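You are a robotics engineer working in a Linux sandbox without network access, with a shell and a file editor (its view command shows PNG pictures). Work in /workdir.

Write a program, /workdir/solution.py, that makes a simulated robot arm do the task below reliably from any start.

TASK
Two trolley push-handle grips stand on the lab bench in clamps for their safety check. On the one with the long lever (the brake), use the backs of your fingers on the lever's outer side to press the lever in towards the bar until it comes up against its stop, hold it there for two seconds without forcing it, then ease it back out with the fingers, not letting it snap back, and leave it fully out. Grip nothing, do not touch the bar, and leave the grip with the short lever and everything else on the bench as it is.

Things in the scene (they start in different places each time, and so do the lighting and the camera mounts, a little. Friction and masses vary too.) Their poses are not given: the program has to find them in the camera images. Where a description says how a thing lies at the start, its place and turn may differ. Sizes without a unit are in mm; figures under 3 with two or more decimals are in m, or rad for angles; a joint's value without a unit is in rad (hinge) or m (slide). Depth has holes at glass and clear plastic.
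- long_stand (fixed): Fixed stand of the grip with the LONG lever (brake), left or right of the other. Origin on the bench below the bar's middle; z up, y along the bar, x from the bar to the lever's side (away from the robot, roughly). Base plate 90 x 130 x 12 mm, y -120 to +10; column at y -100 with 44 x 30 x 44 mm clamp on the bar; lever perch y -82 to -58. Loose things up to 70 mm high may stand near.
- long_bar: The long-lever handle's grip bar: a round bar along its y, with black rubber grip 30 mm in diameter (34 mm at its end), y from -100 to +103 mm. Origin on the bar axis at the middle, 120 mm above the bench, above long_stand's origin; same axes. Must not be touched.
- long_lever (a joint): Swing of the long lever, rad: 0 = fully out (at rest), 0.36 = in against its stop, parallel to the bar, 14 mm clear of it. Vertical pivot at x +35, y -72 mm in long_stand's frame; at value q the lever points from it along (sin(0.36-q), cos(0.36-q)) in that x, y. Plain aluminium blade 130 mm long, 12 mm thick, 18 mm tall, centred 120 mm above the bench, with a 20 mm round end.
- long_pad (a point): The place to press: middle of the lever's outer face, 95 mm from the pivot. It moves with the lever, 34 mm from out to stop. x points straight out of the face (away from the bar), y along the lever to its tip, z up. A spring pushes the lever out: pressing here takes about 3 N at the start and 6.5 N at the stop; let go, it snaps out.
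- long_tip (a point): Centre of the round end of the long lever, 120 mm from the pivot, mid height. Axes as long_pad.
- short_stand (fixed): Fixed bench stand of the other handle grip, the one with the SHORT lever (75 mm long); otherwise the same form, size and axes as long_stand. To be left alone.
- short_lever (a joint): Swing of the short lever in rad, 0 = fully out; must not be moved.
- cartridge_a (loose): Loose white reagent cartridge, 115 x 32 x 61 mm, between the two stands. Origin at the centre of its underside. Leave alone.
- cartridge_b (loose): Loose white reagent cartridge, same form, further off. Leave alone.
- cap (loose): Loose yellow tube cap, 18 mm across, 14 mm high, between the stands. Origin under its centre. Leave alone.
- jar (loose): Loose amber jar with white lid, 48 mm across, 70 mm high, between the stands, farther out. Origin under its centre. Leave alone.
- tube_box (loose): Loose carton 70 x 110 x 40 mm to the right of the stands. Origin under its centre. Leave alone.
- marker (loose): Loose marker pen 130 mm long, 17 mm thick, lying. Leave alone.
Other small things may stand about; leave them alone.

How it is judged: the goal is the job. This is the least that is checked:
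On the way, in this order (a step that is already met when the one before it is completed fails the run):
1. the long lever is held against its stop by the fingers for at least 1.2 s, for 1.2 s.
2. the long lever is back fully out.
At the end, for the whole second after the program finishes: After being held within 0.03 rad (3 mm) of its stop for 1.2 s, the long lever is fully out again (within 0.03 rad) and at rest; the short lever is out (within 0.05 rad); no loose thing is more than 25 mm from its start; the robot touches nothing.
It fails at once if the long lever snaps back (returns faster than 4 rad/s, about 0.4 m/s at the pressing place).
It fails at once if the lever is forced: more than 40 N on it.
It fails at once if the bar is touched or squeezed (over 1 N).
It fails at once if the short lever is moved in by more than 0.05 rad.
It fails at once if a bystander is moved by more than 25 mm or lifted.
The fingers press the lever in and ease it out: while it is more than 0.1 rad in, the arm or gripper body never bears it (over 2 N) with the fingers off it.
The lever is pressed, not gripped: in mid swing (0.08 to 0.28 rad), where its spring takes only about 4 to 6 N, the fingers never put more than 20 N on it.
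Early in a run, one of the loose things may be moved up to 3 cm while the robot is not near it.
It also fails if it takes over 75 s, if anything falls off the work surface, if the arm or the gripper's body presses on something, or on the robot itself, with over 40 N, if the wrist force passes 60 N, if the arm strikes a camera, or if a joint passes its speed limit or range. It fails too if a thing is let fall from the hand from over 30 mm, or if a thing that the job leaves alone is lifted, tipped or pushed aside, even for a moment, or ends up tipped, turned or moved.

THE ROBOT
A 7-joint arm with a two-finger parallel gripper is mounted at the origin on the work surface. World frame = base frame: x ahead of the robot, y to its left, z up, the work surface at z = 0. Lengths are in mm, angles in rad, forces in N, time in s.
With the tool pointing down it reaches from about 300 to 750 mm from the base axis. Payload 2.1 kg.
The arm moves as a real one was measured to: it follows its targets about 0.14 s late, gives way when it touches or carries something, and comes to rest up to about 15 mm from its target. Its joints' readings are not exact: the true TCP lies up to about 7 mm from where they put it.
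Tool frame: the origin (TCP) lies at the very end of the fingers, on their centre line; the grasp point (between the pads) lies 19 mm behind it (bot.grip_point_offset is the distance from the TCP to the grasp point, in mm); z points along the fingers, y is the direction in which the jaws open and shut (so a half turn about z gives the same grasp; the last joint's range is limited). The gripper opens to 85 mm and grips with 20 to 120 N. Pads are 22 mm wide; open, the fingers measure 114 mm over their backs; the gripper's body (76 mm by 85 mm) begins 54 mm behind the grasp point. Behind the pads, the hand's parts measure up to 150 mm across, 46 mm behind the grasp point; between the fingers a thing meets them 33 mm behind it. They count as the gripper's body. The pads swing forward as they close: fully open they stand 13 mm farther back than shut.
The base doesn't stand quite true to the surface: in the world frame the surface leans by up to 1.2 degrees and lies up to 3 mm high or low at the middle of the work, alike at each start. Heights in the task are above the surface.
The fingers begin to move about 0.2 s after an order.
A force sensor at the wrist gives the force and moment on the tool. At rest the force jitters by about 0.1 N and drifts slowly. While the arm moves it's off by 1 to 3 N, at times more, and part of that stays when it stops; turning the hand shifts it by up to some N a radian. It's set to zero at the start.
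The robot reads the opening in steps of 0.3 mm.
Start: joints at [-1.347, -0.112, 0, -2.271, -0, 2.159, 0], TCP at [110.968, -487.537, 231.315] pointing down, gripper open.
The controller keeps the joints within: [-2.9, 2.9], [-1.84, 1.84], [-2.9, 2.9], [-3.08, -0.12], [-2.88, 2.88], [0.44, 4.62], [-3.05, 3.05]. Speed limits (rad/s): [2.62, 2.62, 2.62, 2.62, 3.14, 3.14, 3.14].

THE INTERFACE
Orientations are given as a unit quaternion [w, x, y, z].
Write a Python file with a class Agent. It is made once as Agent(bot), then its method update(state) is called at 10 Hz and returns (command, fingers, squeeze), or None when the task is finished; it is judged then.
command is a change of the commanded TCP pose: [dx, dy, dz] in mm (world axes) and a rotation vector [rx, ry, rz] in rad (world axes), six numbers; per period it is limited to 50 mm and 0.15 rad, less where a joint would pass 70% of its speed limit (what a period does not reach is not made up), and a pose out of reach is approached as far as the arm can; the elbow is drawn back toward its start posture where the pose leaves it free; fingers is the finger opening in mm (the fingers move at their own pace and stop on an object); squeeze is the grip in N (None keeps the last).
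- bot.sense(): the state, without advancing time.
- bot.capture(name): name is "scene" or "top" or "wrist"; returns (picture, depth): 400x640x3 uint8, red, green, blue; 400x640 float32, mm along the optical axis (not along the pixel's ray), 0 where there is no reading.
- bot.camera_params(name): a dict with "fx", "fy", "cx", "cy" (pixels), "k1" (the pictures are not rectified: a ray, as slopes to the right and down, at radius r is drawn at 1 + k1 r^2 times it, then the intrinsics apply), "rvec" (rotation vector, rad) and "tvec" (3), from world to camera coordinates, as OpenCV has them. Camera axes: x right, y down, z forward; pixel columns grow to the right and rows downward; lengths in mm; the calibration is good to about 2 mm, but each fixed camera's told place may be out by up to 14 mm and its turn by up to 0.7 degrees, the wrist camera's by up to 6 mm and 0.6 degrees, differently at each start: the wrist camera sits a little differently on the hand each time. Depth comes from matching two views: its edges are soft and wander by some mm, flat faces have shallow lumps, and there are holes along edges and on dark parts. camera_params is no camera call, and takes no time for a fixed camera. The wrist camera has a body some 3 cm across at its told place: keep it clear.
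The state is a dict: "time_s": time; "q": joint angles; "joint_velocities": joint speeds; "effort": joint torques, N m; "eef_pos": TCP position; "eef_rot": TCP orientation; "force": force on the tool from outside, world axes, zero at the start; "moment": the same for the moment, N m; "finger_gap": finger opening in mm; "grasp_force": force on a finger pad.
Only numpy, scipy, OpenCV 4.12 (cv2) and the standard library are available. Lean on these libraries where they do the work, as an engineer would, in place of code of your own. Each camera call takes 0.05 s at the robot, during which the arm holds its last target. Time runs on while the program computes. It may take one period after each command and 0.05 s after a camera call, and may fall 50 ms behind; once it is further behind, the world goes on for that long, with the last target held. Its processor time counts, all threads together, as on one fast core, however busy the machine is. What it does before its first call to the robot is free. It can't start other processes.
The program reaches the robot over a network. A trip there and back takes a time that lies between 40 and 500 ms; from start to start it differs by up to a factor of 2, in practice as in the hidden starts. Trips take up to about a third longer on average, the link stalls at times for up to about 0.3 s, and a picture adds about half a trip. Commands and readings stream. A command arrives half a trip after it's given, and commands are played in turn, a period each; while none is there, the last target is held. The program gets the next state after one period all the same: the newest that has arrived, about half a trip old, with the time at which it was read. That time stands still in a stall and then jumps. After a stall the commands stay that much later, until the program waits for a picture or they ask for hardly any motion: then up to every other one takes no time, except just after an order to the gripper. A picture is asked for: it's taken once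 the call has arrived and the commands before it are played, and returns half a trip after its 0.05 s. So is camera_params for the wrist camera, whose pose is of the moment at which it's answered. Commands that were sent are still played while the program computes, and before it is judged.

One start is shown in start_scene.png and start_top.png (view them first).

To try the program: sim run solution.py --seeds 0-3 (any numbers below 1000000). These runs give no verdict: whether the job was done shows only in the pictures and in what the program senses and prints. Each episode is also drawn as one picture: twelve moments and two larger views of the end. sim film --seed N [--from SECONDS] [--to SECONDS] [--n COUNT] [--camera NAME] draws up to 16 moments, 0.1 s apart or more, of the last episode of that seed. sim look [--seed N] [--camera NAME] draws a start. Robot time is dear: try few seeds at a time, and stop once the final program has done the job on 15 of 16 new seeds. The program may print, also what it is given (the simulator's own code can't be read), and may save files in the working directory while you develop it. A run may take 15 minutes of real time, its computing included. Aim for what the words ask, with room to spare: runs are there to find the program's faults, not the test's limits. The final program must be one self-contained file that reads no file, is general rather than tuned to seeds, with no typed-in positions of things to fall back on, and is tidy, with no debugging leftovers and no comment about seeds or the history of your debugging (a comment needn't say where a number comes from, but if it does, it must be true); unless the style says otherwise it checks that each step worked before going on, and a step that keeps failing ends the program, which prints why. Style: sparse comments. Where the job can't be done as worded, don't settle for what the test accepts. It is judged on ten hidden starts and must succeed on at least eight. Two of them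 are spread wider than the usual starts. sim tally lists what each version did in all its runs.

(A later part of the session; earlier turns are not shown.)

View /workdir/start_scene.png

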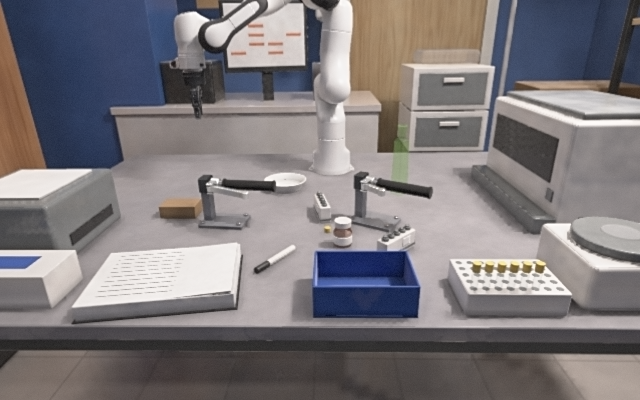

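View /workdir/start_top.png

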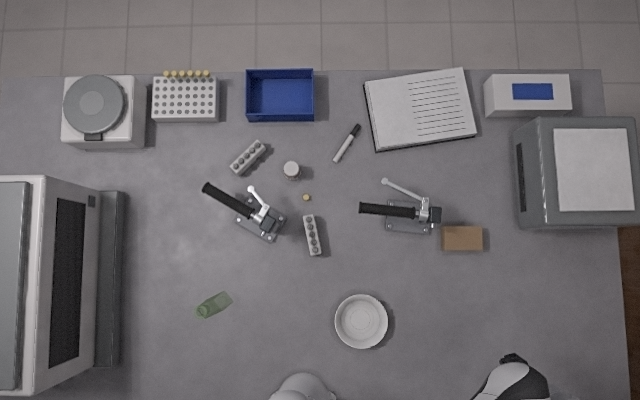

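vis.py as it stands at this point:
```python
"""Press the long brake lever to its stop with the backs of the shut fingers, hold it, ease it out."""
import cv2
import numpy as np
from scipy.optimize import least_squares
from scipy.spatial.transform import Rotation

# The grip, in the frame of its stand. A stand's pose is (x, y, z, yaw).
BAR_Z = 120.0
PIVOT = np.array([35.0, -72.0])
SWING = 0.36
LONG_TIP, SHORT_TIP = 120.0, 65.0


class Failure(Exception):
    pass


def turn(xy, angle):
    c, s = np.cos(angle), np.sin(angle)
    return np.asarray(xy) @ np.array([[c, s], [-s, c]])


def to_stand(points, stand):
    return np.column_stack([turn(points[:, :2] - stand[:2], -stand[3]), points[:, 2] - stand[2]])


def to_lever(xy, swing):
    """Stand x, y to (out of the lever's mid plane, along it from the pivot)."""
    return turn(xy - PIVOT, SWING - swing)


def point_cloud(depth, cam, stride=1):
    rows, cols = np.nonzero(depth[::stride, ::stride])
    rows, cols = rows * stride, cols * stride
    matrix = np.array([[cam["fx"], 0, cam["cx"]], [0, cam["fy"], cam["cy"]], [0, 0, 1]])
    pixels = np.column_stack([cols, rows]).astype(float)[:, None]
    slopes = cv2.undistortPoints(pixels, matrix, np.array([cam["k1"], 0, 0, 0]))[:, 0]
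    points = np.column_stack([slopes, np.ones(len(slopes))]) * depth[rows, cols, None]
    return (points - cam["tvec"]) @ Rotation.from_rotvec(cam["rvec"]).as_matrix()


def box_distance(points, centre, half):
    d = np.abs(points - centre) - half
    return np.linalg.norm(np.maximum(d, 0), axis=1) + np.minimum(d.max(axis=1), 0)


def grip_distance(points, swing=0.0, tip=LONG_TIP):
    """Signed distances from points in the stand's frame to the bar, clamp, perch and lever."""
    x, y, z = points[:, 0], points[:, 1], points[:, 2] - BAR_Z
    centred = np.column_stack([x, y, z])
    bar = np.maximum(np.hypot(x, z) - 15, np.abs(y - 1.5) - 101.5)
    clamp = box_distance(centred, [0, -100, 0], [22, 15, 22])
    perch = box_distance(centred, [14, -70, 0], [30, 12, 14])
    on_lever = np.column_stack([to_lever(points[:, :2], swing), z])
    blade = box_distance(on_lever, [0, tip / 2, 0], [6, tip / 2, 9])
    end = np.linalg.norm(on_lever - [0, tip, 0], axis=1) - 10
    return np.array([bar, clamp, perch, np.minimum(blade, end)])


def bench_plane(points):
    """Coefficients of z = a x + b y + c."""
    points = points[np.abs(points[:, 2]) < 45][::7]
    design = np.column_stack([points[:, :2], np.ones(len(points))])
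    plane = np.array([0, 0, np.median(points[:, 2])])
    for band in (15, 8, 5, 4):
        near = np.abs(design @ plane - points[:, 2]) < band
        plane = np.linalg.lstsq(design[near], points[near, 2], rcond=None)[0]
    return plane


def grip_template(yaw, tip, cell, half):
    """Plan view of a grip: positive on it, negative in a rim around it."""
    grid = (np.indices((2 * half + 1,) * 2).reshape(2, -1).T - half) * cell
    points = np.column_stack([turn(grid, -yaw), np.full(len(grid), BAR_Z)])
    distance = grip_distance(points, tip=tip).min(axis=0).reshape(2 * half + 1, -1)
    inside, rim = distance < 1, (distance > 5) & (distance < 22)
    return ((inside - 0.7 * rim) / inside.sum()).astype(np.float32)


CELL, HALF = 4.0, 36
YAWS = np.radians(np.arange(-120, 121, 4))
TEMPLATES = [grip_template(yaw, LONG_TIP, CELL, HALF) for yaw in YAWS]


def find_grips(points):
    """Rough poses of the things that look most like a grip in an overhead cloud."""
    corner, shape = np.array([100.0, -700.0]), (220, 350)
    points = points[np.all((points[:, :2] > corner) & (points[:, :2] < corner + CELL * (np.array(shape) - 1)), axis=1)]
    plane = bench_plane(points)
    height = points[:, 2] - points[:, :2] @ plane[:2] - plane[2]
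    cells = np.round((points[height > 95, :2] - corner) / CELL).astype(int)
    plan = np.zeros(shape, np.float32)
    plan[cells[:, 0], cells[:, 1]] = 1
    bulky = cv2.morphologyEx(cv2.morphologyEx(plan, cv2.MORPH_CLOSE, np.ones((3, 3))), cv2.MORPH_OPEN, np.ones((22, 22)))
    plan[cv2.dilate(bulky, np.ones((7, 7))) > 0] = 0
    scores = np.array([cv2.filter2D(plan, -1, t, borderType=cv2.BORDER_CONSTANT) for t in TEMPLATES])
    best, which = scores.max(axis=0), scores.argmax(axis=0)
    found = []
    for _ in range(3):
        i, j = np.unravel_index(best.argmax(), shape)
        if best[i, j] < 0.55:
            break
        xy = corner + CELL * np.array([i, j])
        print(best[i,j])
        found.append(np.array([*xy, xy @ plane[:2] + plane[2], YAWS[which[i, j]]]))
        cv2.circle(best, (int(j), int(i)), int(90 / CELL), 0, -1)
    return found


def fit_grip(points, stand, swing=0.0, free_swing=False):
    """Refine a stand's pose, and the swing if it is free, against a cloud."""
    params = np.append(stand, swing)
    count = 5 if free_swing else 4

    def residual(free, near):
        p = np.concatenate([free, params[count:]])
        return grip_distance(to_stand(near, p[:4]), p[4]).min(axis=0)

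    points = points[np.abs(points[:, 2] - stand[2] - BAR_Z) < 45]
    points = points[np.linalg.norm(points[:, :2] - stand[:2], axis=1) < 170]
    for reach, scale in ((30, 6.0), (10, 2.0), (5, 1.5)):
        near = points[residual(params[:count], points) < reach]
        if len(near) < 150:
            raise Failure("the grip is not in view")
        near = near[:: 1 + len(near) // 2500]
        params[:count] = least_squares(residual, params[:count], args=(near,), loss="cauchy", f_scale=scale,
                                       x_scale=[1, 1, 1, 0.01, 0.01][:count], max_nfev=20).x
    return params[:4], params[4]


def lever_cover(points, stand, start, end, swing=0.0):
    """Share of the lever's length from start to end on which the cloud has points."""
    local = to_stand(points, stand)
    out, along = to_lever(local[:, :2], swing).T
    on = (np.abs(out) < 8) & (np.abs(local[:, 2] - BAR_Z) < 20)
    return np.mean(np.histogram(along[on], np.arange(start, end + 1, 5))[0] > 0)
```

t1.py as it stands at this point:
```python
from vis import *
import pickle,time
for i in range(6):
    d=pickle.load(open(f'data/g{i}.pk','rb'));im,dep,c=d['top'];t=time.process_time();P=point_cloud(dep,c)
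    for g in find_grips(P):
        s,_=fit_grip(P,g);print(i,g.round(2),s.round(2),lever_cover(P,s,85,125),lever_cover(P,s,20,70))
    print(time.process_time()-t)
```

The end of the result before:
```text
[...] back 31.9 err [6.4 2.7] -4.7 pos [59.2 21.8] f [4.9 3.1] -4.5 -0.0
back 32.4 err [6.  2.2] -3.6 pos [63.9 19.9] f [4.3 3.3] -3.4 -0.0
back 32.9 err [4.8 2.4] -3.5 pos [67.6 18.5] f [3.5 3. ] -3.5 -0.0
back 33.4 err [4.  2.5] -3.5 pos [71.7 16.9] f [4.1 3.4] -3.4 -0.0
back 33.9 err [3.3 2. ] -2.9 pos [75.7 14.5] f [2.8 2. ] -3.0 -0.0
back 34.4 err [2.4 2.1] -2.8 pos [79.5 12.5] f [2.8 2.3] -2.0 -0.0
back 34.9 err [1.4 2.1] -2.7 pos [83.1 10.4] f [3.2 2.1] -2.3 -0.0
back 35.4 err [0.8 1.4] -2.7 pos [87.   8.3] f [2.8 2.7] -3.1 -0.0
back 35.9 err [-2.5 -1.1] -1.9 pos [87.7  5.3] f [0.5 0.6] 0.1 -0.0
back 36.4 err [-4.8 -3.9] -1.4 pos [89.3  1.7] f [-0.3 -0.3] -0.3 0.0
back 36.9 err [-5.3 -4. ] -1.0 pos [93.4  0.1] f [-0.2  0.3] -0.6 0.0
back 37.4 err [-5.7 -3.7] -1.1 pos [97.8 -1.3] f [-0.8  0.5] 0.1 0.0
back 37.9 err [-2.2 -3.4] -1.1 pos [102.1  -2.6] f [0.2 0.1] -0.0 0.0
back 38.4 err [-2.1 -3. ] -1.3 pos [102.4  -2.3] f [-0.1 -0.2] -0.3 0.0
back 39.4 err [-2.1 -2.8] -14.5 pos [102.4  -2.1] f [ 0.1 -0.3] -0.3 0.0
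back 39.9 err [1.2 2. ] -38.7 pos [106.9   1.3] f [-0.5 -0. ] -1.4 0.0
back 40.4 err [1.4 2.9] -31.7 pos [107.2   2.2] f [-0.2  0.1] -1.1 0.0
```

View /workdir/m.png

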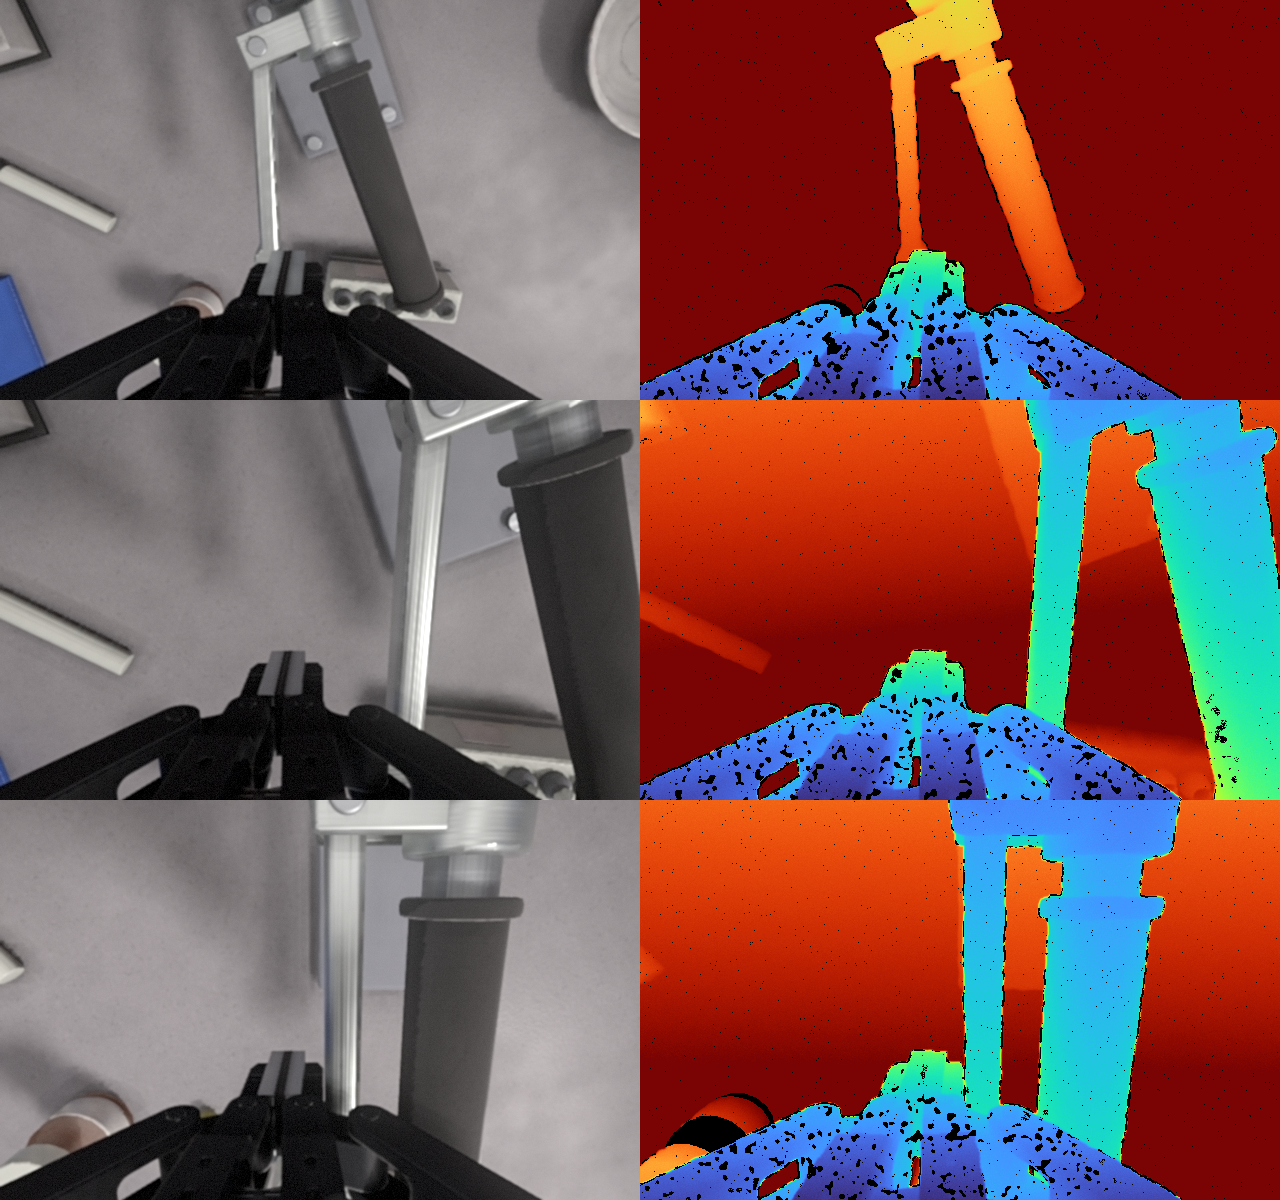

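```bash
cd /workdir; cat > t3.py <<'E'
from vis import *
import pickle,glob
def plot(xy,val,x0,x1,y0,y1,k=4):
    I=np.zeros((int((y1-y0)*k),int((x1-x0)*k),3),'u1')+40
    for g in range(-200,200,10):
        cv2.line(I,(int((g-x0)*k),0),(int((g-x0)*k),2000),(80,80,80) if g else (200,200,200));cv2.line(I,(0,int((y1-g)*k)),(2000,int((y1-g)*k)),(80,80,80) if g else (200,200,200))
    u=((xy[:,0]-x0)*k).astype(int);v=((y1-xy[:,1])*k).astype(int);m=(u>=0)&(v>=0)&(u<I.shape[1])&(v<I.shape[0])
    I[v[m],u[m]]=cv2.applyColorMap(np.clip(val[m]*255,0,255).astype('u1'),cv2.COLORMAP_TURBO)[:,0]
    return I
rows=[]
for fn in sorted(glob.glob('data/e*.pk')):
    log,pics=pickle.load(open(fn,'rb'))
    im,dep,c,st,stand=pics[0];P=point_cloud(dep,c)
    R=Rotation.from_rotvec(c['rvec']).as_matrix();C=(P@R.T+c['tvec'])
    T=Rotation.from_quat(st['eef_rot'],scalar_first=True).as_matrix();L=(P-st['eef_pos'])@T
    a=plot(L[:,[1,2]]*[1,-1],(L[:,0]+25)/30,-60,60,-20,100);b=plot(L[:,[0,2]]*[1,-1],abs(L[:,1])/40,-60,60,-20,100)
    im,dep,c,st,stand=pics[3];P=point_cloud(dep,c);s,q=fit_grip(P,stand,.36,True);S=to_stand(P,s);S=S[S[:,2]>90]
    print(Rotation.from_quat(st['eef_rot'],scalar_first=True).as_matrix()[:,2],to_stand(st['eef_pos'][None],s))
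    c1=plot(S[:,[0,2]]-[0,120],(S[:,1]+90)/130,-30,90,-40,80);d=plot(S[:,:2],(S[:,2]-110)/40,-30,90,-85,35)
    rows.append(np.hstack([a,b,c1,d]))
cv2.imwrite('m.png',np.vstack(rows))
E
python3 t3.py
```

View /workdir/m.png

```text
[ 0.02179388 -0.00436425 -0.99975296] [[51.74742927 23.59653797 96.54776001]]
[ 0.03199219 -0.00660778 -0.99946628] [[56.97024096 29.27155434 96.52099856]]
```

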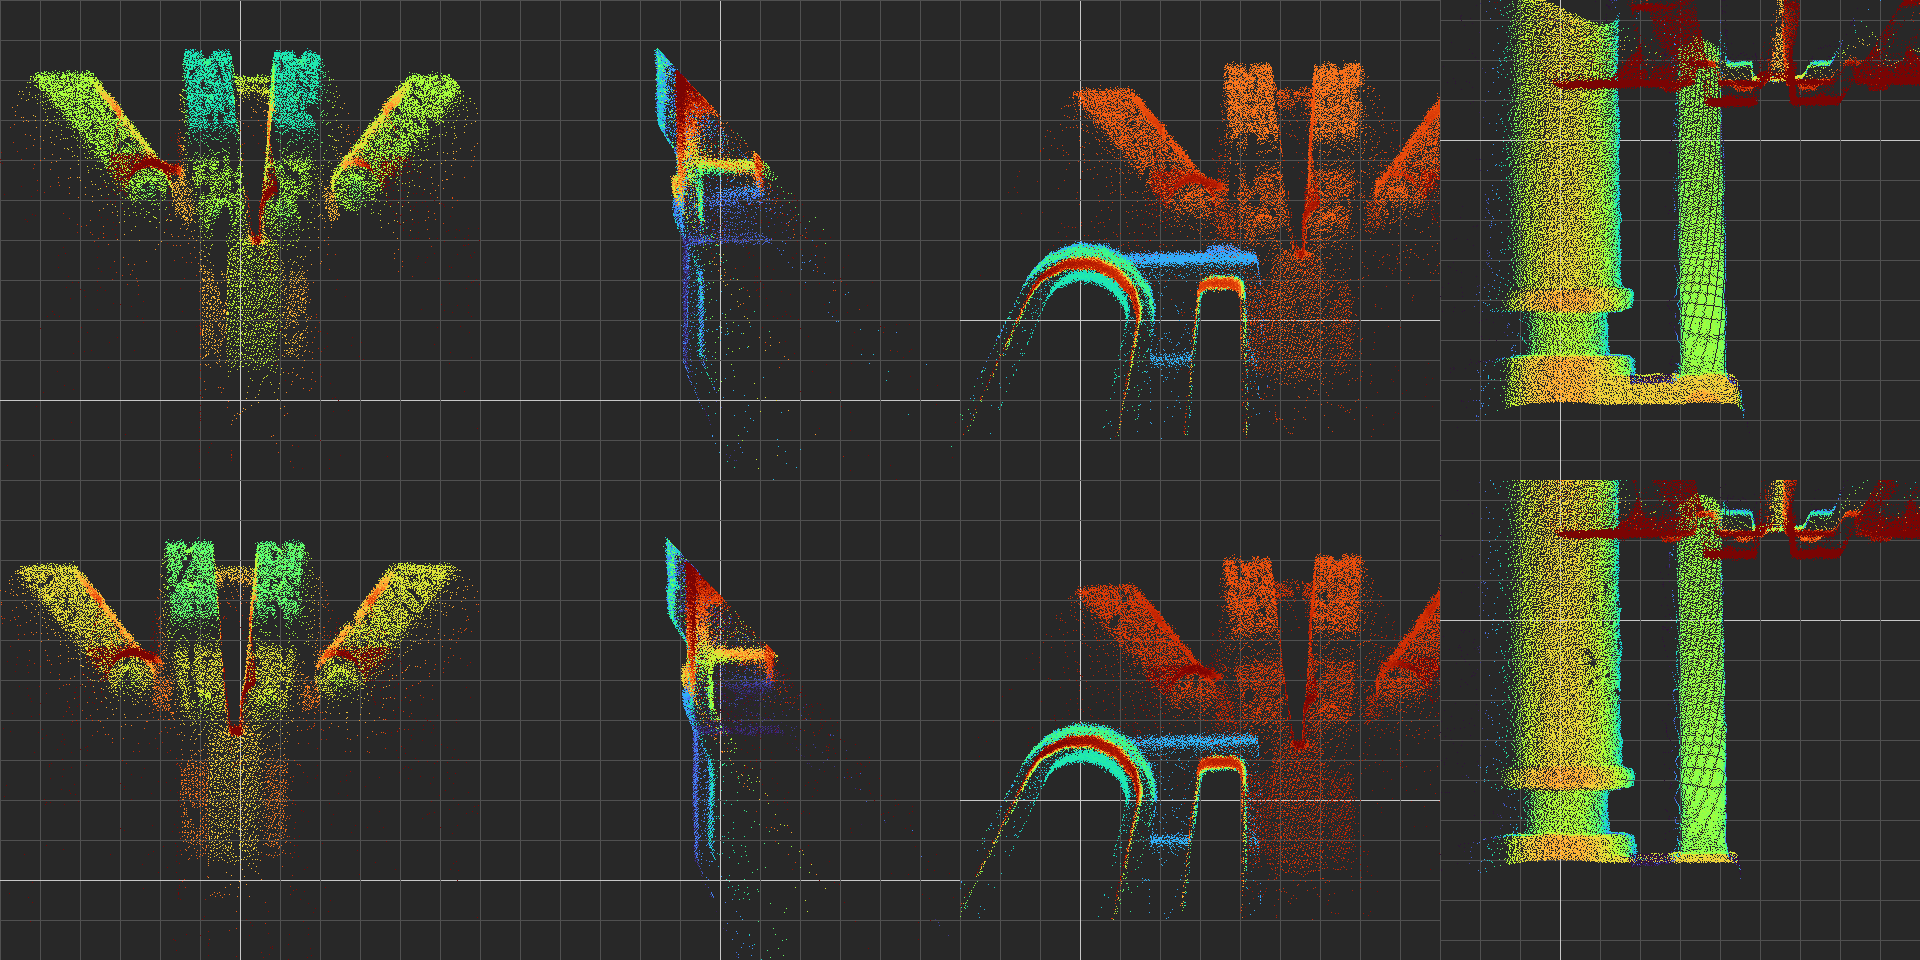

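```bash
cd /workdir; cat > solution.py <<'E'
"""Press the long brake lever to its stop with the backs of the shut fingers, hold it, ease it out."""
import cv2
import numpy as np
from scipy.optimize import least_squares
from scipy.spatial.transform import Rotation

PERIOD = 0.1

# A grip, in the frame of its stand. Poses of stands and of the hand are (x, y, z, yaw).
BAR_Z = 120.0
PIVOT = np.array([35.0, -72.0])
SWING = 0.36
TIP = 120.0
SWING_TOLERANCE = 0.02

# Places of the TCP: out from the lever's mid plane, along it from the pivot, above the bench.
TOUCH_OUT = 20.0
CLEAR_OUT = 40.0
PRESS_ALONG = 92.0
SURVEY_ALONG = 70.0
PRESS_Z, HOVER_Z, SURVEY_Z = 102.0, 170.0, 230.0

PRESS_SPEED, EASE_SPEED, UNLOAD_SPEED = 9.0, 11.0, 25.0
STOP_FORCES = (10.0, 14.0)
BUMP_FORCE = 10.0
HOLD_TIME = 2.0
LAST_RETRY_TIME = 42.0


class Failure(Exception):
    pass


def turn(xy, angle):
    c, s = np.cos(angle), np.sin(angle)
    return np.asarray(xy) @ np.array([[c, s], [-s, c]])


def to_stand(points, stand):
    return np.column_stack([turn(points[:, :2] - stand[:2], -stand[3]), points[:, 2] - stand[2]])


def to_lever(points, swing=0.0):
    """From the stand's frame to (out, along, height)."""
    return np.column_stack([turn(points[:, :2] - PIVOT, SWING - swing), points[:, 2]])


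def hand_pose(stand, out, along, height, swing=0.0):
    """Pointing down, a finger's back facing the lever, the camera on the pivot's side."""
    yaw = stand[3] - SWING + swing
    xy = stand[:2] + turn(PIVOT, stand[3]) + turn([out, along], yaw)
    return np.array([*xy, stand[2] + height, yaw + np.pi / 2])


def point_cloud(depth, cam, stride=1):
    rows, cols = (stride * index for index in np.nonzero(depth[::stride, ::stride]))
    if not len(rows):
        raise Failure("the camera gives no depth")
    matrix = np.array([[cam["fx"], 0, cam["cx"]], [0, cam["fy"], cam["cy"]], [0, 0, 1]])
    pixels = np.column_stack([cols, rows]).astype(float)[:, None]
    slopes = cv2.undistortPoints(pixels, matrix, np.array([cam["k1"], 0, 0, 0]))[:, 0]
    points = np.column_stack([slopes, np.ones(len(slopes))]) * depth[rows, cols, None]
    return (points - cam["tvec"]) @ Rotation.from_rotvec(cam["rvec"]).as_matrix()


def bench_plane(points):
    """Coefficients of z = a x + b y + c."""
    points = points[np.abs(points[:, 2]) < 45][::7]
    if len(points) < 200:
        raise Failure("the bench is not in view")
    design = np.column_stack([points[:, :2], np.ones(len(points))])
    plane = np.array([0, 0, np.median(points[:, 2])])
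    for band in (15, 8, 5, 4):
        near = np.abs(design @ plane - points[:, 2]) < band
        plane = np.linalg.lstsq(design[near], points[near, 2], rcond=None)[0]
    return plane


def box_distance(points, centre, half):
    d = np.abs(points - centre) - half
    return np.linalg.norm(np.maximum(d, 0), axis=1) + np.minimum(d.max(axis=1), 0)


def grip_distance(points, swing=0.0):
    """Signed distance to the long-lever grip of points in its stand's frame."""
    points = points - [0, 0, BAR_Z]
    radius, y = np.hypot(points[:, 0], points[:, 2]), points[:, 1]
    on_lever = to_lever(points, swing)
    bar = np.maximum(radius - 15, np.abs(y - 1.5) - 101.5)
    collar = np.maximum(radius - 19, np.abs(y + 70) - 12)
    clamp = box_distance(points, [0, -100, 0], [22, 15, 22])
    perch = box_distance(points, [27, -70, 0], [17, 12, 15])
    blade = box_distance(on_lever, [0, TIP / 2, 0], [6, TIP / 2, 9])
    end = np.linalg.norm(on_lever - [0, TIP, 0], axis=1) - 10
    return np.min([bar, collar, clamp, perch, blade, end], axis=0)


class GripFinder:
    """Matches a grip's outline against a plan of everything that stands as high as its bar."""

    CELL, HALF = 4.0, 36
    CORNER, SHAPE = np.array([100.0, -700.0]), (220, 350)

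    def __init__(self):
        self.yaws = np.radians(np.arange(-100, 101, 4))
        self.templates = [self.template(yaw) for yaw in self.yaws]

    def template(self, yaw):
        size = 2 * self.HALF + 1
        grid = (np.indices((size, size)).reshape(2, -1).T - self.HALF) * self.CELL
        points = np.column_stack([turn(grid, -yaw), np.full(len(grid), BAR_Z)])
        distance = grip_distance(points).reshape(size, size)
        inside, rim = distance < 1, (distance > 5) & (distance < 22)
        return ((inside - 0.7 * rim) / inside.sum()).astype(np.float32)

    def candidates(self, points, near_yaw=0.0, yaw_range=np.pi):
        cells = np.round((points[:, :2] - self.CORNER) / self.CELL).astype(int)
        within = np.all((cells >= 0) & (cells < self.SHAPE), axis=1)
        points, cells = points[within], cells[within]
        plane = bench_plane(points)
        tall = points[:, 2] - points[:, :2] @ plane[:2] - plane[2] > 95
        plan = np.zeros(self.SHAPE, np.float32)
        plan[cells[tall, 0], cells[tall, 1]] = 1
        filled = cv2.morphologyEx(plan, cv2.MORPH_CLOSE, np.ones((3, 3)))
        bulky = cv2.morphologyEx(filled, cv2.MORPH_OPEN, np.ones((23, 23)))
        plan[cv2.dilate(bulky, np.ones((7, 7))) > 0] = 0

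        tried = np.flatnonzero(np.abs(self.yaws - near_yaw) < yaw_range)
        scores = np.array([cv2.filter2D(plan, -1, self.templates[k], borderType=cv2.BORDER_CONSTANT)
                           for k in tried])
        best, best_yaw = scores.max(axis=0), self.yaws[tried][scores.argmax(axis=0)]
        while best.max() > 0.5:
            row, col = np.unravel_index(best.argmax(), self.SHAPE)
            xy = self.CORNER + self.CELL * np.array([row, col])
            yield np.array([*xy, xy @ plane[:2] + plane[2], best_yaw[row, col]])
            cv2.circle(best, (int(col), int(row)), int(100 / self.CELL), 0, -1)

    def long_stand(self, points, **limits):
        for rough in self.candidates(points, **limits):
            stand, _ = fit_grip(points, rough)
            if lever_cover(points, stand, 85, 120) > 0.7:
                return stand
        raise Failure("no grip with a long lever is seen")


def fit_grip(points, stand, swing=0.0, free_swing=False):
    """Refine a stand's pose, and the lever's swing if it is free, against a cloud."""
    params = np.append(stand, swing)
    count = 5 if free_swing else 4

    def residual(free, near):
        p = np.concatenate([free, params[count:]])
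        return grip_distance(to_stand(near, p[:4]), p[4])

    points = points[np.abs(points[:, 2] - stand[2] - BAR_Z) < 40]
    points = points[np.linalg.norm(points[:, :2] - stand[:2], axis=1) < 170]
    for reach, scale in ((25, 5.0), (8, 2.0), (4, 1.0)):
        near = points[residual(params[:count], points) < reach]
        if len(near) < 150:
            raise Failure("the grip is not in view")
        params[:count] = least_squares(
            residual, params[:count], args=(near[::1 + len(near) // 3000],), loss="cauchy",
            f_scale=scale, x_scale=[1, 1, 1, 0.01, 0.01][:count], max_nfev=25).x
    return params[:4], params[4]


def lever_cover(points, stand, start, end, swing=0.0):
    """Share of the lever's length from start to end on which the cloud has points."""
    out, along, height = to_lever(to_stand(points, stand), swing).T
    on = (np.abs(out) < 8) & (np.abs(height - BAR_Z) < 20)
    return np.mean(np.histogram(along[on], np.arange(start, end + 1, 5))[0] > 0)


def seen_swing(points, stand, expected):
    stand, swing = fit_grip(points, stand, expected, free_swing=True)
    if lever_cover(points, stand, 25, 60, swing) < 0.7:
        raise Failure("the lever is not in view")
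    return swing


def tool_axes(state):
    return Rotation.from_quat(state["eef_rot"], scalar_first=True).as_matrix()


class Agent:
    """The steps are generators that yield one command per period."""

    def __init__(self, bot):
        self.finder = GripFinder()
        self.bot = bot
        self.state = bot.sense()
        axes = tool_axes(self.state)
        self.target = np.array([*self.state["eef_pos"], np.arctan2(axes[1, 0], axes[0, 0])])
        self.fingers = 0.0
        self.stand = None
        self.force_zero = np.zeros(3)
        self.travel = 0.0
        self.swing = 0.0
        self.trim = np.zeros(2)
        self.steps = self.run()

    def update(self, state):
        self.state = state
        try:
            return next(self.steps), self.fingers, 20.0
        except StopIteration:
            return None
        except Failure as failure:
            print(f"Giving up: {failure}.")
            return None

    def run(self):
        self.stand = yield from self.retry(self.find_from_top)
        yield from self.move(hand_pose(self.stand, CLEAR_OUT, SURVEY_ALONG, SURVEY_Z), 300)
        self.stand = yield from self.retry(self.find_from_wrist)
        try:
            yield from self.work_lever()
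        except Failure as failure:
            if self.state["time_s"] > LAST_RETRY_TIME:
                raise
            print(f"Trying again: {failure}.")
            yield from self.work_lever()
        self.fingers = 40.0
        yield from self.retry(self.check_out)
        print("Done: the lever was held at its stop and is fully out again.")

    def retry(self, step):
        for _ in range(2):
            try:
                return (yield from step())
            except Failure as failure:
                print(f"Looking again: {failure}.")
        return (yield from step())

    def work_lever(self):
        """One press and release. The hand ends above the grip whether or not it worked."""
        yield from self.move(hand_pose(self.stand, CLEAR_OUT, PRESS_ALONG, HOVER_Z), 150)
        self.stand = yield from self.retry(self.check_way_down)
        failure = None
        try:
            yield from self.descend()
            try:
                yield from self.press_and_hold()
            except Failure as error:
                failure = error
            yield from self.ease_out()
        except Failure as error:
            failure = error
        yield from self.move(np.array([*self.target[:2], self.stand[2] + SURVEY_Z, self.target[3]]), 120)
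        if failure:
            raise failure

    # Looking

    def find_from_top(self):
        yield from self.wait(PERIOD)
        _, depth = self.bot.capture("top")
        return self.finder.long_stand(point_cloud(depth, self.bot.camera_params("top")))

    def find_from_wrist(self):
        points = yield from self.wrist_cloud()
        return self.finder.long_stand(points, near_yaw=self.stand[3], yaw_range=0.2)

    def check_way_down(self):
        points = yield from self.wrist_cloud()
        stand, _ = fit_grip(points, self.stand)
        if np.linalg.norm(stand[:3] - self.stand[:3]) > 12:
            raise Failure("the views of the grip disagree")
        if self.state["finger_gap"] > 3:
            raise Failure("the fingers are not shut")
        spot = hand_pose(stand, CLEAR_OUT, PRESS_ALONG, PRESS_Z)
        under = np.linalg.norm(points[:, :2] - spot[:2], axis=1) < 20
        if np.count_nonzero(under & (points[:, 2] > spot[2] - 10)) > 60:
            raise Failure("something stands where the fingers must go down")
        return stand

    def check_out(self):
        points = yield from self.wrist_cloud()
        swing = seen_swing(points, self.stand, 0.0)
        print(f"Lever seen at {swing:.3f} rad after the release.")
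        if abs(swing) > SWING_TOLERANCE:
            raise Failure("the lever is not fully out")

    def wrist_cloud(self):
        """The wrist camera's cloud without the hand, taken with the arm at rest."""
        yield from self.wait(0.6)
        _, depth = self.bot.capture("wrist")
        points = point_cloud(depth, self.bot.camera_params("wrist"), stride=2)
        self.state = self.bot.sense()
        in_tool = (points - self.state["eef_pos"]) @ tool_axes(self.state)
        return points[(in_tool[:, 0] < -25) | (in_tool[:, 2] > 25)]

    # Moving

    def command(self, pose):
        change, self.target = pose - self.target, pose
        return [*change[:3], 0.0, 0.0, change[3]]

    def wait(self, seconds):
        for _ in range(round(seconds / PERIOD)):
            yield [0.0] * 6

    def move(self, goal, speed):
        start = self.target
        duration = 1.5 * max(np.linalg.norm((goal - start)[:3]) / speed, abs(goal[3] - start[3]) / 0.9)
        for u in np.linspace(0, 1, int(duration / PERIOD) + 4)[1:]:
            yield self.command(start + (goal - start) * u * u * (3 - 2 * u))

    def settle(self):
        yield from self.wait(0.4)
        self.bot.camera_params("wrist")  # returns once the commands before it have been played
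        yield from self.wait(0.2)

    def zero_force(self):
        readings = []
        for command in self.wait(0.3):
            readings.append(self.state["force"])
            yield command
        self.force_zero = np.mean(readings, axis=0)

    def force(self):
        return self.state["force"] - self.force_zero

    def place(self, swing=0.0):
        """The measured TCP as (out, along, height) for a lever at this swing."""
        return to_lever(to_stand(self.state["eef_pos"][None], self.stand), swing)[0]

    def descend(self):
        goal = hand_pose(self.stand, CLEAR_OUT, PRESS_ALONG, HOVER_Z)
        for _ in range(3):
            error = goal[:2] - self.state["eef_pos"][:2]
            if np.linalg.norm(error) < 7:
                break
            yield from self.move(self.target + [*error, 0, 0], 60)
            yield from self.settle()
        yield from self.zero_force()
        for command in self.move(np.array([*self.target[:2], self.stand[2] + PRESS_Z, goal[3]]), 60):
            yield command
            if np.linalg.norm(self.force()) > BUMP_FORCE:
                raise Failure("the fingers met something on the way down")
        yield from self.settle()
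        if np.abs(self.place() - [CLEAR_OUT, PRESS_ALONG, PRESS_Z]).max() > 15:
            raise Failure("the fingers did not arrive beside the lever")
        yield from self.zero_force()

    # Pressing. Travel runs along the pressing place's arc and is zero where the fingers meet the lever.

    def measured_travel(self):
        out, along, _ = self.place()
        return PRESS_ALONG * (np.arctan2(TOUCH_OUT, PRESS_ALONG) - np.arctan2(out, along))

    def advance(self, speed):
        """The arm is soft, so the target leads it; the hand's turn follows where the fingers really are."""
        self.travel += speed * PERIOD
        swing = np.clip(self.measured_travel() / PRESS_ALONG, 0, SWING)
        self.swing += np.clip(swing - self.swing, -0.02, 0.02)
        drift = self.place(self.swing)[1:] - [PRESS_ALONG, PRESS_Z]
        self.trim = np.clip(self.trim - 0.04 * drift, -12, 12)
        out = TOUCH_OUT + PRESS_ALONG * self.swing - self.travel
        along, height = self.trim + [PRESS_ALONG, PRESS_Z]
        return self.command(hand_pose(self.stand, out, along, height, self.swing))

    def push_until(self, force):
        stroke = PRESS_ALONG * SWING
        loaded = 0
        while loaded < 2:
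            if self.measured_travel() > stroke + 13 or self.travel > stroke + 55:
                raise Failure("no stop was felt")
            if np.linalg.norm(self.force()) > 22:
                raise Failure("the fingers met too much resistance")
            yield self.advance(PRESS_SPEED)
            push = self.force()[:2] @ turn([0, 1], self.target[3])
            loaded = loaded + 1 if -push > force else 0

    def press_and_hold(self):
        out, along, _ = to_lever(to_stand(self.target[None], self.stand))[0]
        self.travel, self.swing = TOUCH_OUT - out, 0.0
        self.trim = np.array([along - PRESS_ALONG, 0.0])
        for force in STOP_FORCES:
            yield from self.push_until(force)
            since = self.state["time_s"]
            points = yield from self.wrist_cloud()
            swing = seen_swing(points, self.stand, SWING)
            print(f"Lever seen at {swing:.3f} rad under {np.linalg.norm(self.force()[:2]):.1f} N.")
            if swing > SWING - SWING_TOLERANCE:
                while self.state["time_s"] < since + HOLD_TIME:
                    yield from self.wait(PERIOD)
                return
        raise Failure("the lever does not reach its stop")

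    def ease_out(self):
        while self.measured_travel() > -13 and self.travel > -45:
            wound_up = self.travel - self.measured_travel() > 18
            yield self.advance(-UNLOAD_SPEED if wound_up else -EASE_SPEED)
        yield from self.wait(0.3)
E
python3 - <<'E'
s=open('/workdir/solution.py').read()
s=s.replace("""            push = self.force()[:2] @ turn([0, 1], self.target[3])
            loaded = loaded + 1 if -push > force else 0""","""            outward = turn([0, -1], self.target[3])
            loaded = loaded + 1 if self.force()[:2] @ outward > force else 0""")
open('/workdir/solution.py','w').write(s)
E
cat > t4.py <<'E'
from solution import *
import pickle,glob,time
F=GripFinder()
for i in range(6):
    d=pickle.load(open(f'data/g{i}.pk','rb'));im,dep,c=d['top'];P=point_cloud(dep,c);print(F.long_stand(P).round(2),len(list(F.candidates(P))))
for fn in sorted(glob.glob('data/e*.pk')):
    log,pics=pickle.load(open(fn,'rb'))
    for k,(im,dep,c,st,stand) in enumerate(pics):
        P=point_cloud(dep,c,2);L=(P-st['eef_pos'])@tool_axes(st);P=P[(L[:,0]<-25)|(L[:,2]>25)]
        t=time.process_time()
        if k==0:
            try:print(F.long_stand(P,near_yaw=stand[3],yaw_range=.2))
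            except Failure as e:print(e)
        else: print(k,fit_grip(P,stand)[0].round(2),[round(seen_swing(P,stand,q),4) for q in ((.36,.3) if k==3 else (0,.05))],time.process_time()-t)
E
python3 t4.py
```

```text
[ 5.1758e+02  1.4100e+02  1.2180e+01 -4.5000e-01] 2
[530.93 164.55  -9.53  -0.71] 2
[ 5.3036e+02 -3.0632e+02  8.1300e+00  2.9000e-01] 2
[ 4.6216e+02 -1.1690e+02 -6.8400e+00  2.4000e-01] 4
[ 440.84 -257.43   -4.48   -0.68] 2
[4.2576e+02 2.3684e+02 1.6900e+00 2.0000e-02] 2
[ 4.78236244e+02 -1.35223677e+02  5.28912185e+00  2.30012153e-01]
1 [ 4.7762e+02 -1.3576e+02  4.6400e+00  2.3000e-01] [np.float64(0.0089), np.float64(0.0089)] 0.29181316400000057
2 [ 4.7711e+02 -1.3687e+02  4.7300e+00  2.2000e-01] [np.float64(0.0202), np.float64(0.0202)] 0.22233180100000016
3 [ 4.7283e+02 -1.2156e+02  4.7200e+00  2.2000e-01] [np.float64(0.3602), np.float64(0.3602)] 0.5170073969999995
4 [ 4.7710e+02 -1.3682e+02  4.8700e+00  2.2000e-01] [np.float64(0.0216), np.float64(0.0216)] 0.2992261000000003
[ 5.13908225e+02  1.36603550e+02  1.29339904e+00 -4.60623007e-01]
1 [ 5.1359e+02  1.3649e+02  1.3700e+00 -4.6000e-01] [np.float64(0.0067), np.float64(0.0067)] 0.24417045799999926
2 [ 5.1272e+02  1.3524e+02  1.5700e+00 -4.6000e-01] [np.float64(0.0202), np.float64(0.0202)] 0.31809262500000024
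3 [511.85 135.71   1.6   -0.54] [np.float64(0.3653), np.float64(0.3653)] 0.45015331599999975
4 [ 5.1273e+02  1.3516e+02  1.8100e+00 -4.6000e-01] [np.float64(0.0207), np.float64(0.0207)] 0.29708623899999864
```

```bash
cd /workdir; cat > t5.py <<'E'
from solution import *
import pickle,glob
exec(open('t3.py').read().split('rows=[]')[0].split('import pickle,glob')[1])
fn=sorted(glob.glob('data/e*.pk'))[0]
log,pics=pickle.load(open(fn,'rb'));R=[]
for k in (0,1,2):
    im,dep,c,st,stand=pics[k]
    P=point_cloud(dep,c,1);L=(P-st['eef_pos'])@tool_axes(st);P=P[(L[:,0]<-25)|(L[:,2]>25)]
    s,_=fit_grip(P,pics[2][4]);S=to_stand(P,s);S=S[S[:,2]>105]
    R.append(plot(S[:,:2],grip_distance(S)/6+.5,-30,95,-120,110,5))
    V=to_lever(S);m=(abs(V[:,0])<10)&(V[:,2]>126)
    print([np.round(np.percentile(V[m&(abs(V[:,1]-a)<4),0],[3,97]).mean(),2) for a in range(25,75,10)],[np.round(np.median(V[m&(abs(V[:,1]-a)<4),2]),1) for a in range(25,75,10)])
cv2.imwrite('m.png',np.hstack(R))
E
python3 t5.py
```

View /workdir/m.png

```text
[np.float64(-1.06), np.float64(-1.1), np.float64(-1.12), np.float64(-1.2), np.float64(-1.23)] [np.float64(130.0), np.float64(130.1), np.float64(130.1), np.float64(130.1), np.float64(130.1)]
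[np.float64(0.11), np.float64(-0.07), np.float64(0.21), np.float64(0.16), np.float64(0.2)] [np.float64(129.9), np.float64(129.8), np.float64(129.9), np.float64(129.8), np.float64(130.0)]
[np.float64(0.58), np.float64(0.4), np.float64(0.25), np.float64(0.31), np.float64(0.38)] [np.float64(129.6), np.float64(129.6), np.float64(129.6), np.float64(129.5), np.float64(129.5)]
```

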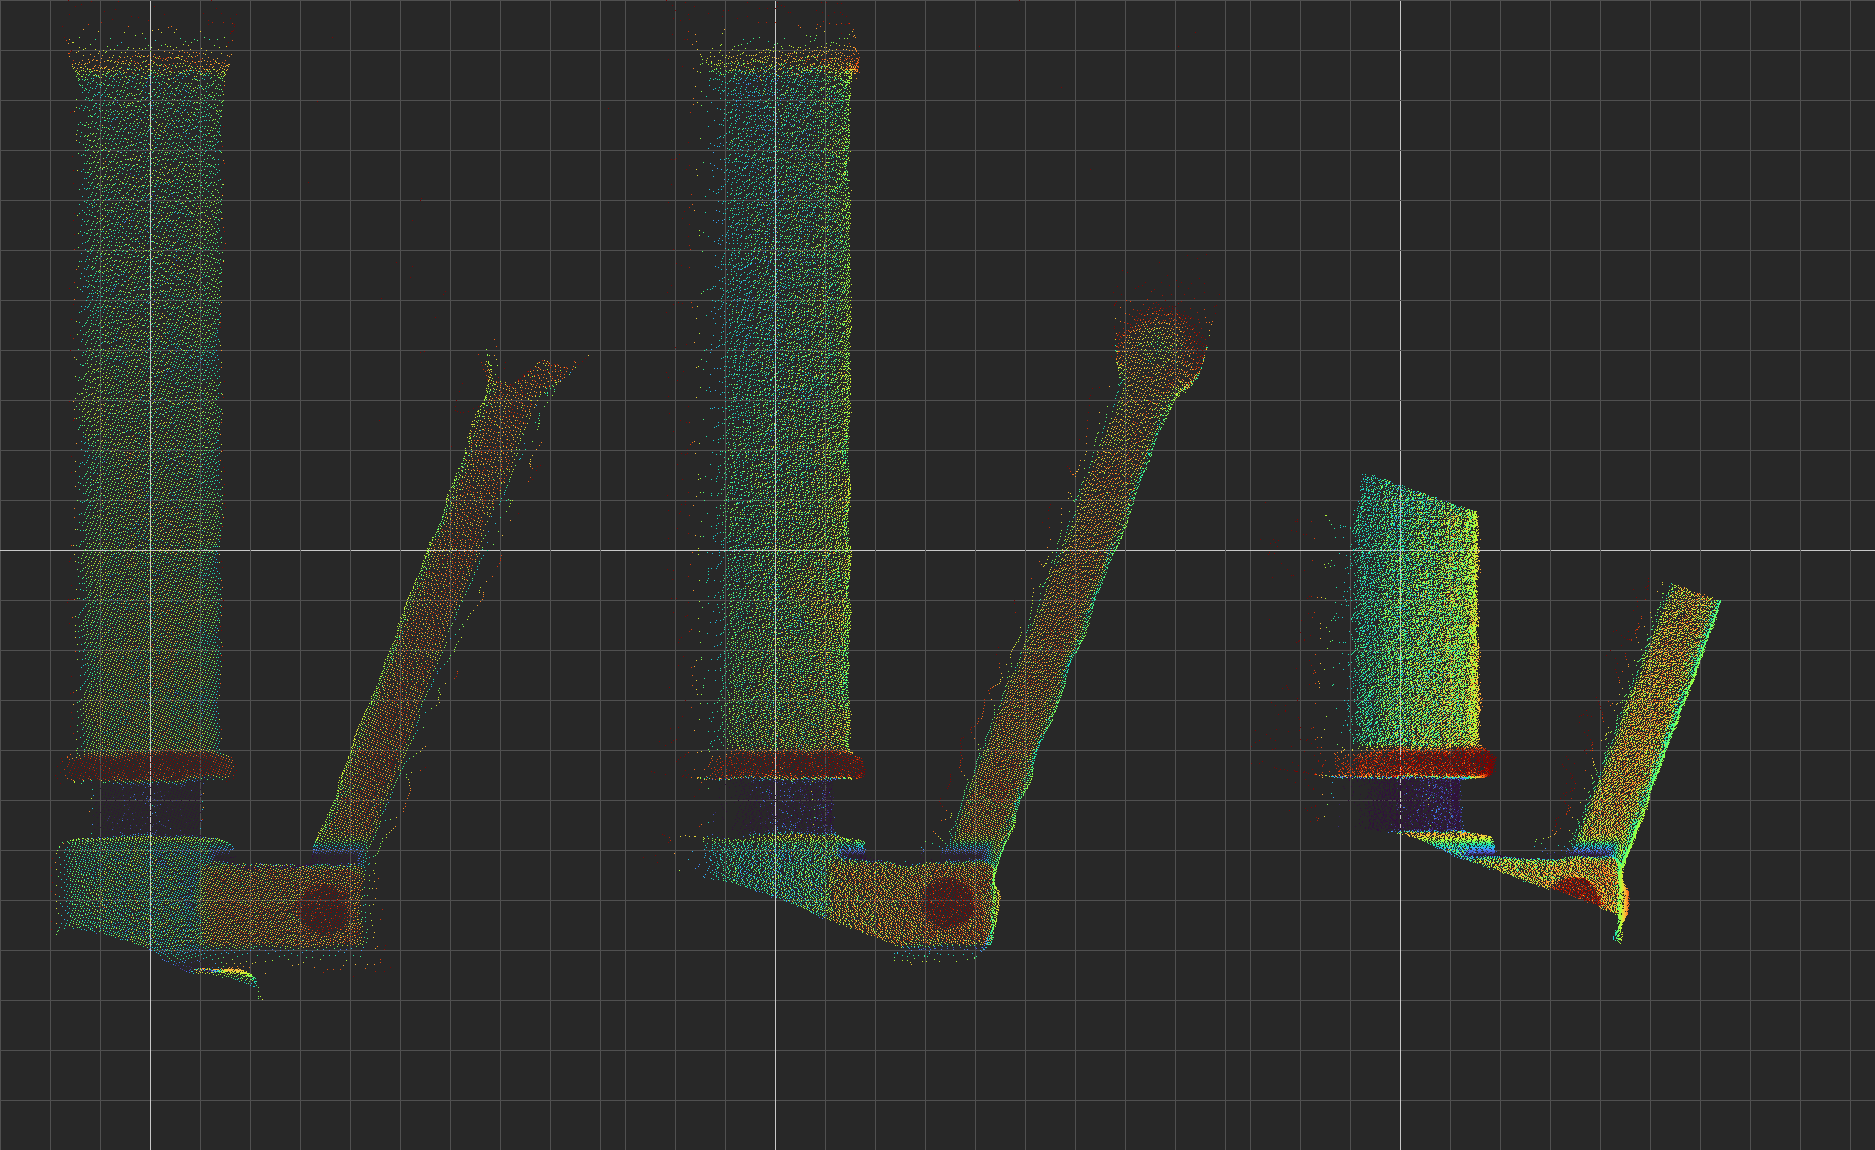

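```bash
cd /workdir; python3 - <<'E'
s=open('/workdir/solution.py').read()
s=s.replace("""    bar = np.maximum(radius - 15, np.abs(y - 1.5) - 101.5)
    collar = np.maximum(radius - 19, np.abs(y + 70) - 12)
""","""    rounds = [np.maximum(radius - r, np.maximum(start - y, y - end)) for r, start, end in BAR_SECTIONS]
""").replace("[bar, collar, clamp,","[*rounds, clamp,").replace("[27, -70, 0], [17, 12, 15]","[27, -72, 0], [17, 9, 15.5]").replace("""PIVOT = np""","""BAR_SECTIONS = ((11, -100, -46), (18, -82, -58), (19, -46, -40), (15, -40, 97), (17, 97, 103))  # radius, y, y
PIVOT = np""",1)
open('/workdir/solution.py','w').write(s)
E
python3 t4.py
cat > dev_tail.py <<'E'

import pickle
_Base=Agent
class Agent(_Base):
    def __init__(s,bot):
        super().__init__(bot);s.log=[];s.pics=[];s.tag=''
        class B:
            def __getattr__(b,n): return getattr(bot,n)
            def capture(b,n):
                r=bot.capture(n);s.pics.append((n,r));return r
        s.bot=B()
    def press_and_hold(s):
        s.tag='press';yield from super().press_and_hold()
    def ease_out(s):
        s.tag='ease';yield from super().ease_out();s.tag='up'
    def update(s,st):
        r=super().update(st)
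        if s.stand is not None: s.log.append((st['time_s'],s.tag,s.travel,s.measured_travel(),*s.place(s.swing),*turn(s.force()[:2],np.pi/2-s.target[3]),s.force()[2],*s.trim))
        if r is None:
            print('stand',s.stand.round(2));pickle.dump((s.log,s.pics),open(f'/workdir/data/d{s.stand[0]:.0f}_{s.stand[1]:.0f}.pk','wb'))
        return r
E
cat solution.py dev_tail.py > dev.py; sim run dev.py --seeds 3-6
```

```text
[ 5.1774e+02  1.4139e+02  1.2290e+01 -4.4000e-01] 2
[530.73 164.69  -9.29  -0.71] 2
[ 5.3021e+02 -3.0616e+02  8.3500e+00  2.8000e-01] 2
[ 4.6197e+02 -1.1675e+02 -6.6000e+00  2.3000e-01] 4
[ 440.83 -257.4    -4.39   -0.68] 2
[4.2645e+02 2.3681e+02 1.8400e+00 1.0000e-02] 2
[ 4.78129553e+02 -1.34783782e+02  5.41315792e+00  2.29157370e-01]
1 [ 4.7753e+02 -1.3524e+02  4.7400e+00  2.3000e-01] [np.float64(0.0006), np.float64(0.0006)] 0.35972372699999955
2 [ 4.7685e+02 -1.3573e+02  4.6800e+00  2.3000e-01] [np.float64(0.0053), np.float64(0.0053)] 0.3081641880000001
3 [ 4.7521e+02 -1.3436e+02  5.0200e+00  2.3000e-01] [np.float64(0.3674), np.float64(0.3674)] 0.34477514499999984
4 [ 4.7677e+02 -1.3568e+02  4.8400e+00  2.3000e-01] [np.float64(0.0079), np.float64(0.0079)] 0.37598489999999973
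[ 5.14147505e+02  1.36958564e+02  1.29515725e+00 -4.59594389e-01]
1 [ 5.1391e+02  1.3680e+02  1.3100e+00 -4.6000e-01] [np.float64(0.0041), np.float64(0.0041)] 0.3025611729999991
2 [ 5.1337e+02  1.3653e+02  1.4500e+00 -4.6000e-01] [np.float64(0.0016), np.float64(0.0016)] 0.25272332499999983
3 [ 5.1144e+02  1.3738e+02  1.5400e+00 -4.6000e-01] [np.float64(0.3692), np.float64(0.3692)] 0.32561275099999953
4 [ 5.1347e+02  1.3658e+02  1.7000e+00 -4.6000e-01] [np.float64(0.0019), np.float64(0.0019)] 0.31334909100000097
seed 3: ran (34.71 s, 0.94 s of it while the program computed)
  peaks (forces smoothed over 0.04 s; joint_speed as a share of its limit): {'wrist_N': 12.55, 'joint_speed': 0.18}
  printed:
    Lever seen at 0.371 rad under 11.4 N.
    Lever seen at 0.005 rad after the release.
    Done: the lever was held at its stop and is fully out again.
    stand [ 5.2978e+02 -3.0023e+02  6.8600e+00  2.7000e-01]
seed 4: ran (33.2 s, 0.92 s of it while the program computed)
  peaks (forces smoothed over 0.04 s; joint_speed as a share of its limit): {'wrist_N': 14.47, 'joint_speed': 0.19}
  printed:
    Lever seen at 0.371 rad under 13.2 N.
    Lever seen at 0.012 rad after the release.
    Done: the lever was held at its stop and is fully out again.
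    stand [539.77 154.76  -2.18  -0.7 ]
seed 5: ran (31.71 s, 1.07 s of it while the program computed)
  peaks (forces smoothed over 0.04 s; joint_speed as a share of its limit): {'wrist_N': 12.82, 'joint_speed': 0.15}
  printed:
    Lever seen at 0.371 rad under 11.1 N.
    Lever seen at 0.006 rad after the release.
    Done: the lever was held at its stop and is fully out again.
    stand [ 4.3976e+02 -2.6183e+02  3.6000e-01 -7.0000e-01]
seed 6: ran (33.52 s, 0.98 s of it while the program computed)
  peaks (forces smoothed over 0.04 s; joint_speed as a share of its limit): {'wrist_N': 13.98, 'joint_speed': 0.23}
  printed:
    Lever seen at 0.373 rad under 12.2 N.
    Lever seen at 0.005 rad after the release.
    Done: the lever was held at its stop and is fully out again.
    stand [432.84 240.25   5.5   -0.  ]
seed 3 drawn, picture: /workdir/pics/film_12_3.png
seed 4 drawn, picture: /workdir/pics/film_12_4.png
seed 5 drawn, picture: /workdir/pics/film_12_5.png
seed 6 drawn, picture: /workdir/pics/film_12_6.png
4 run
```

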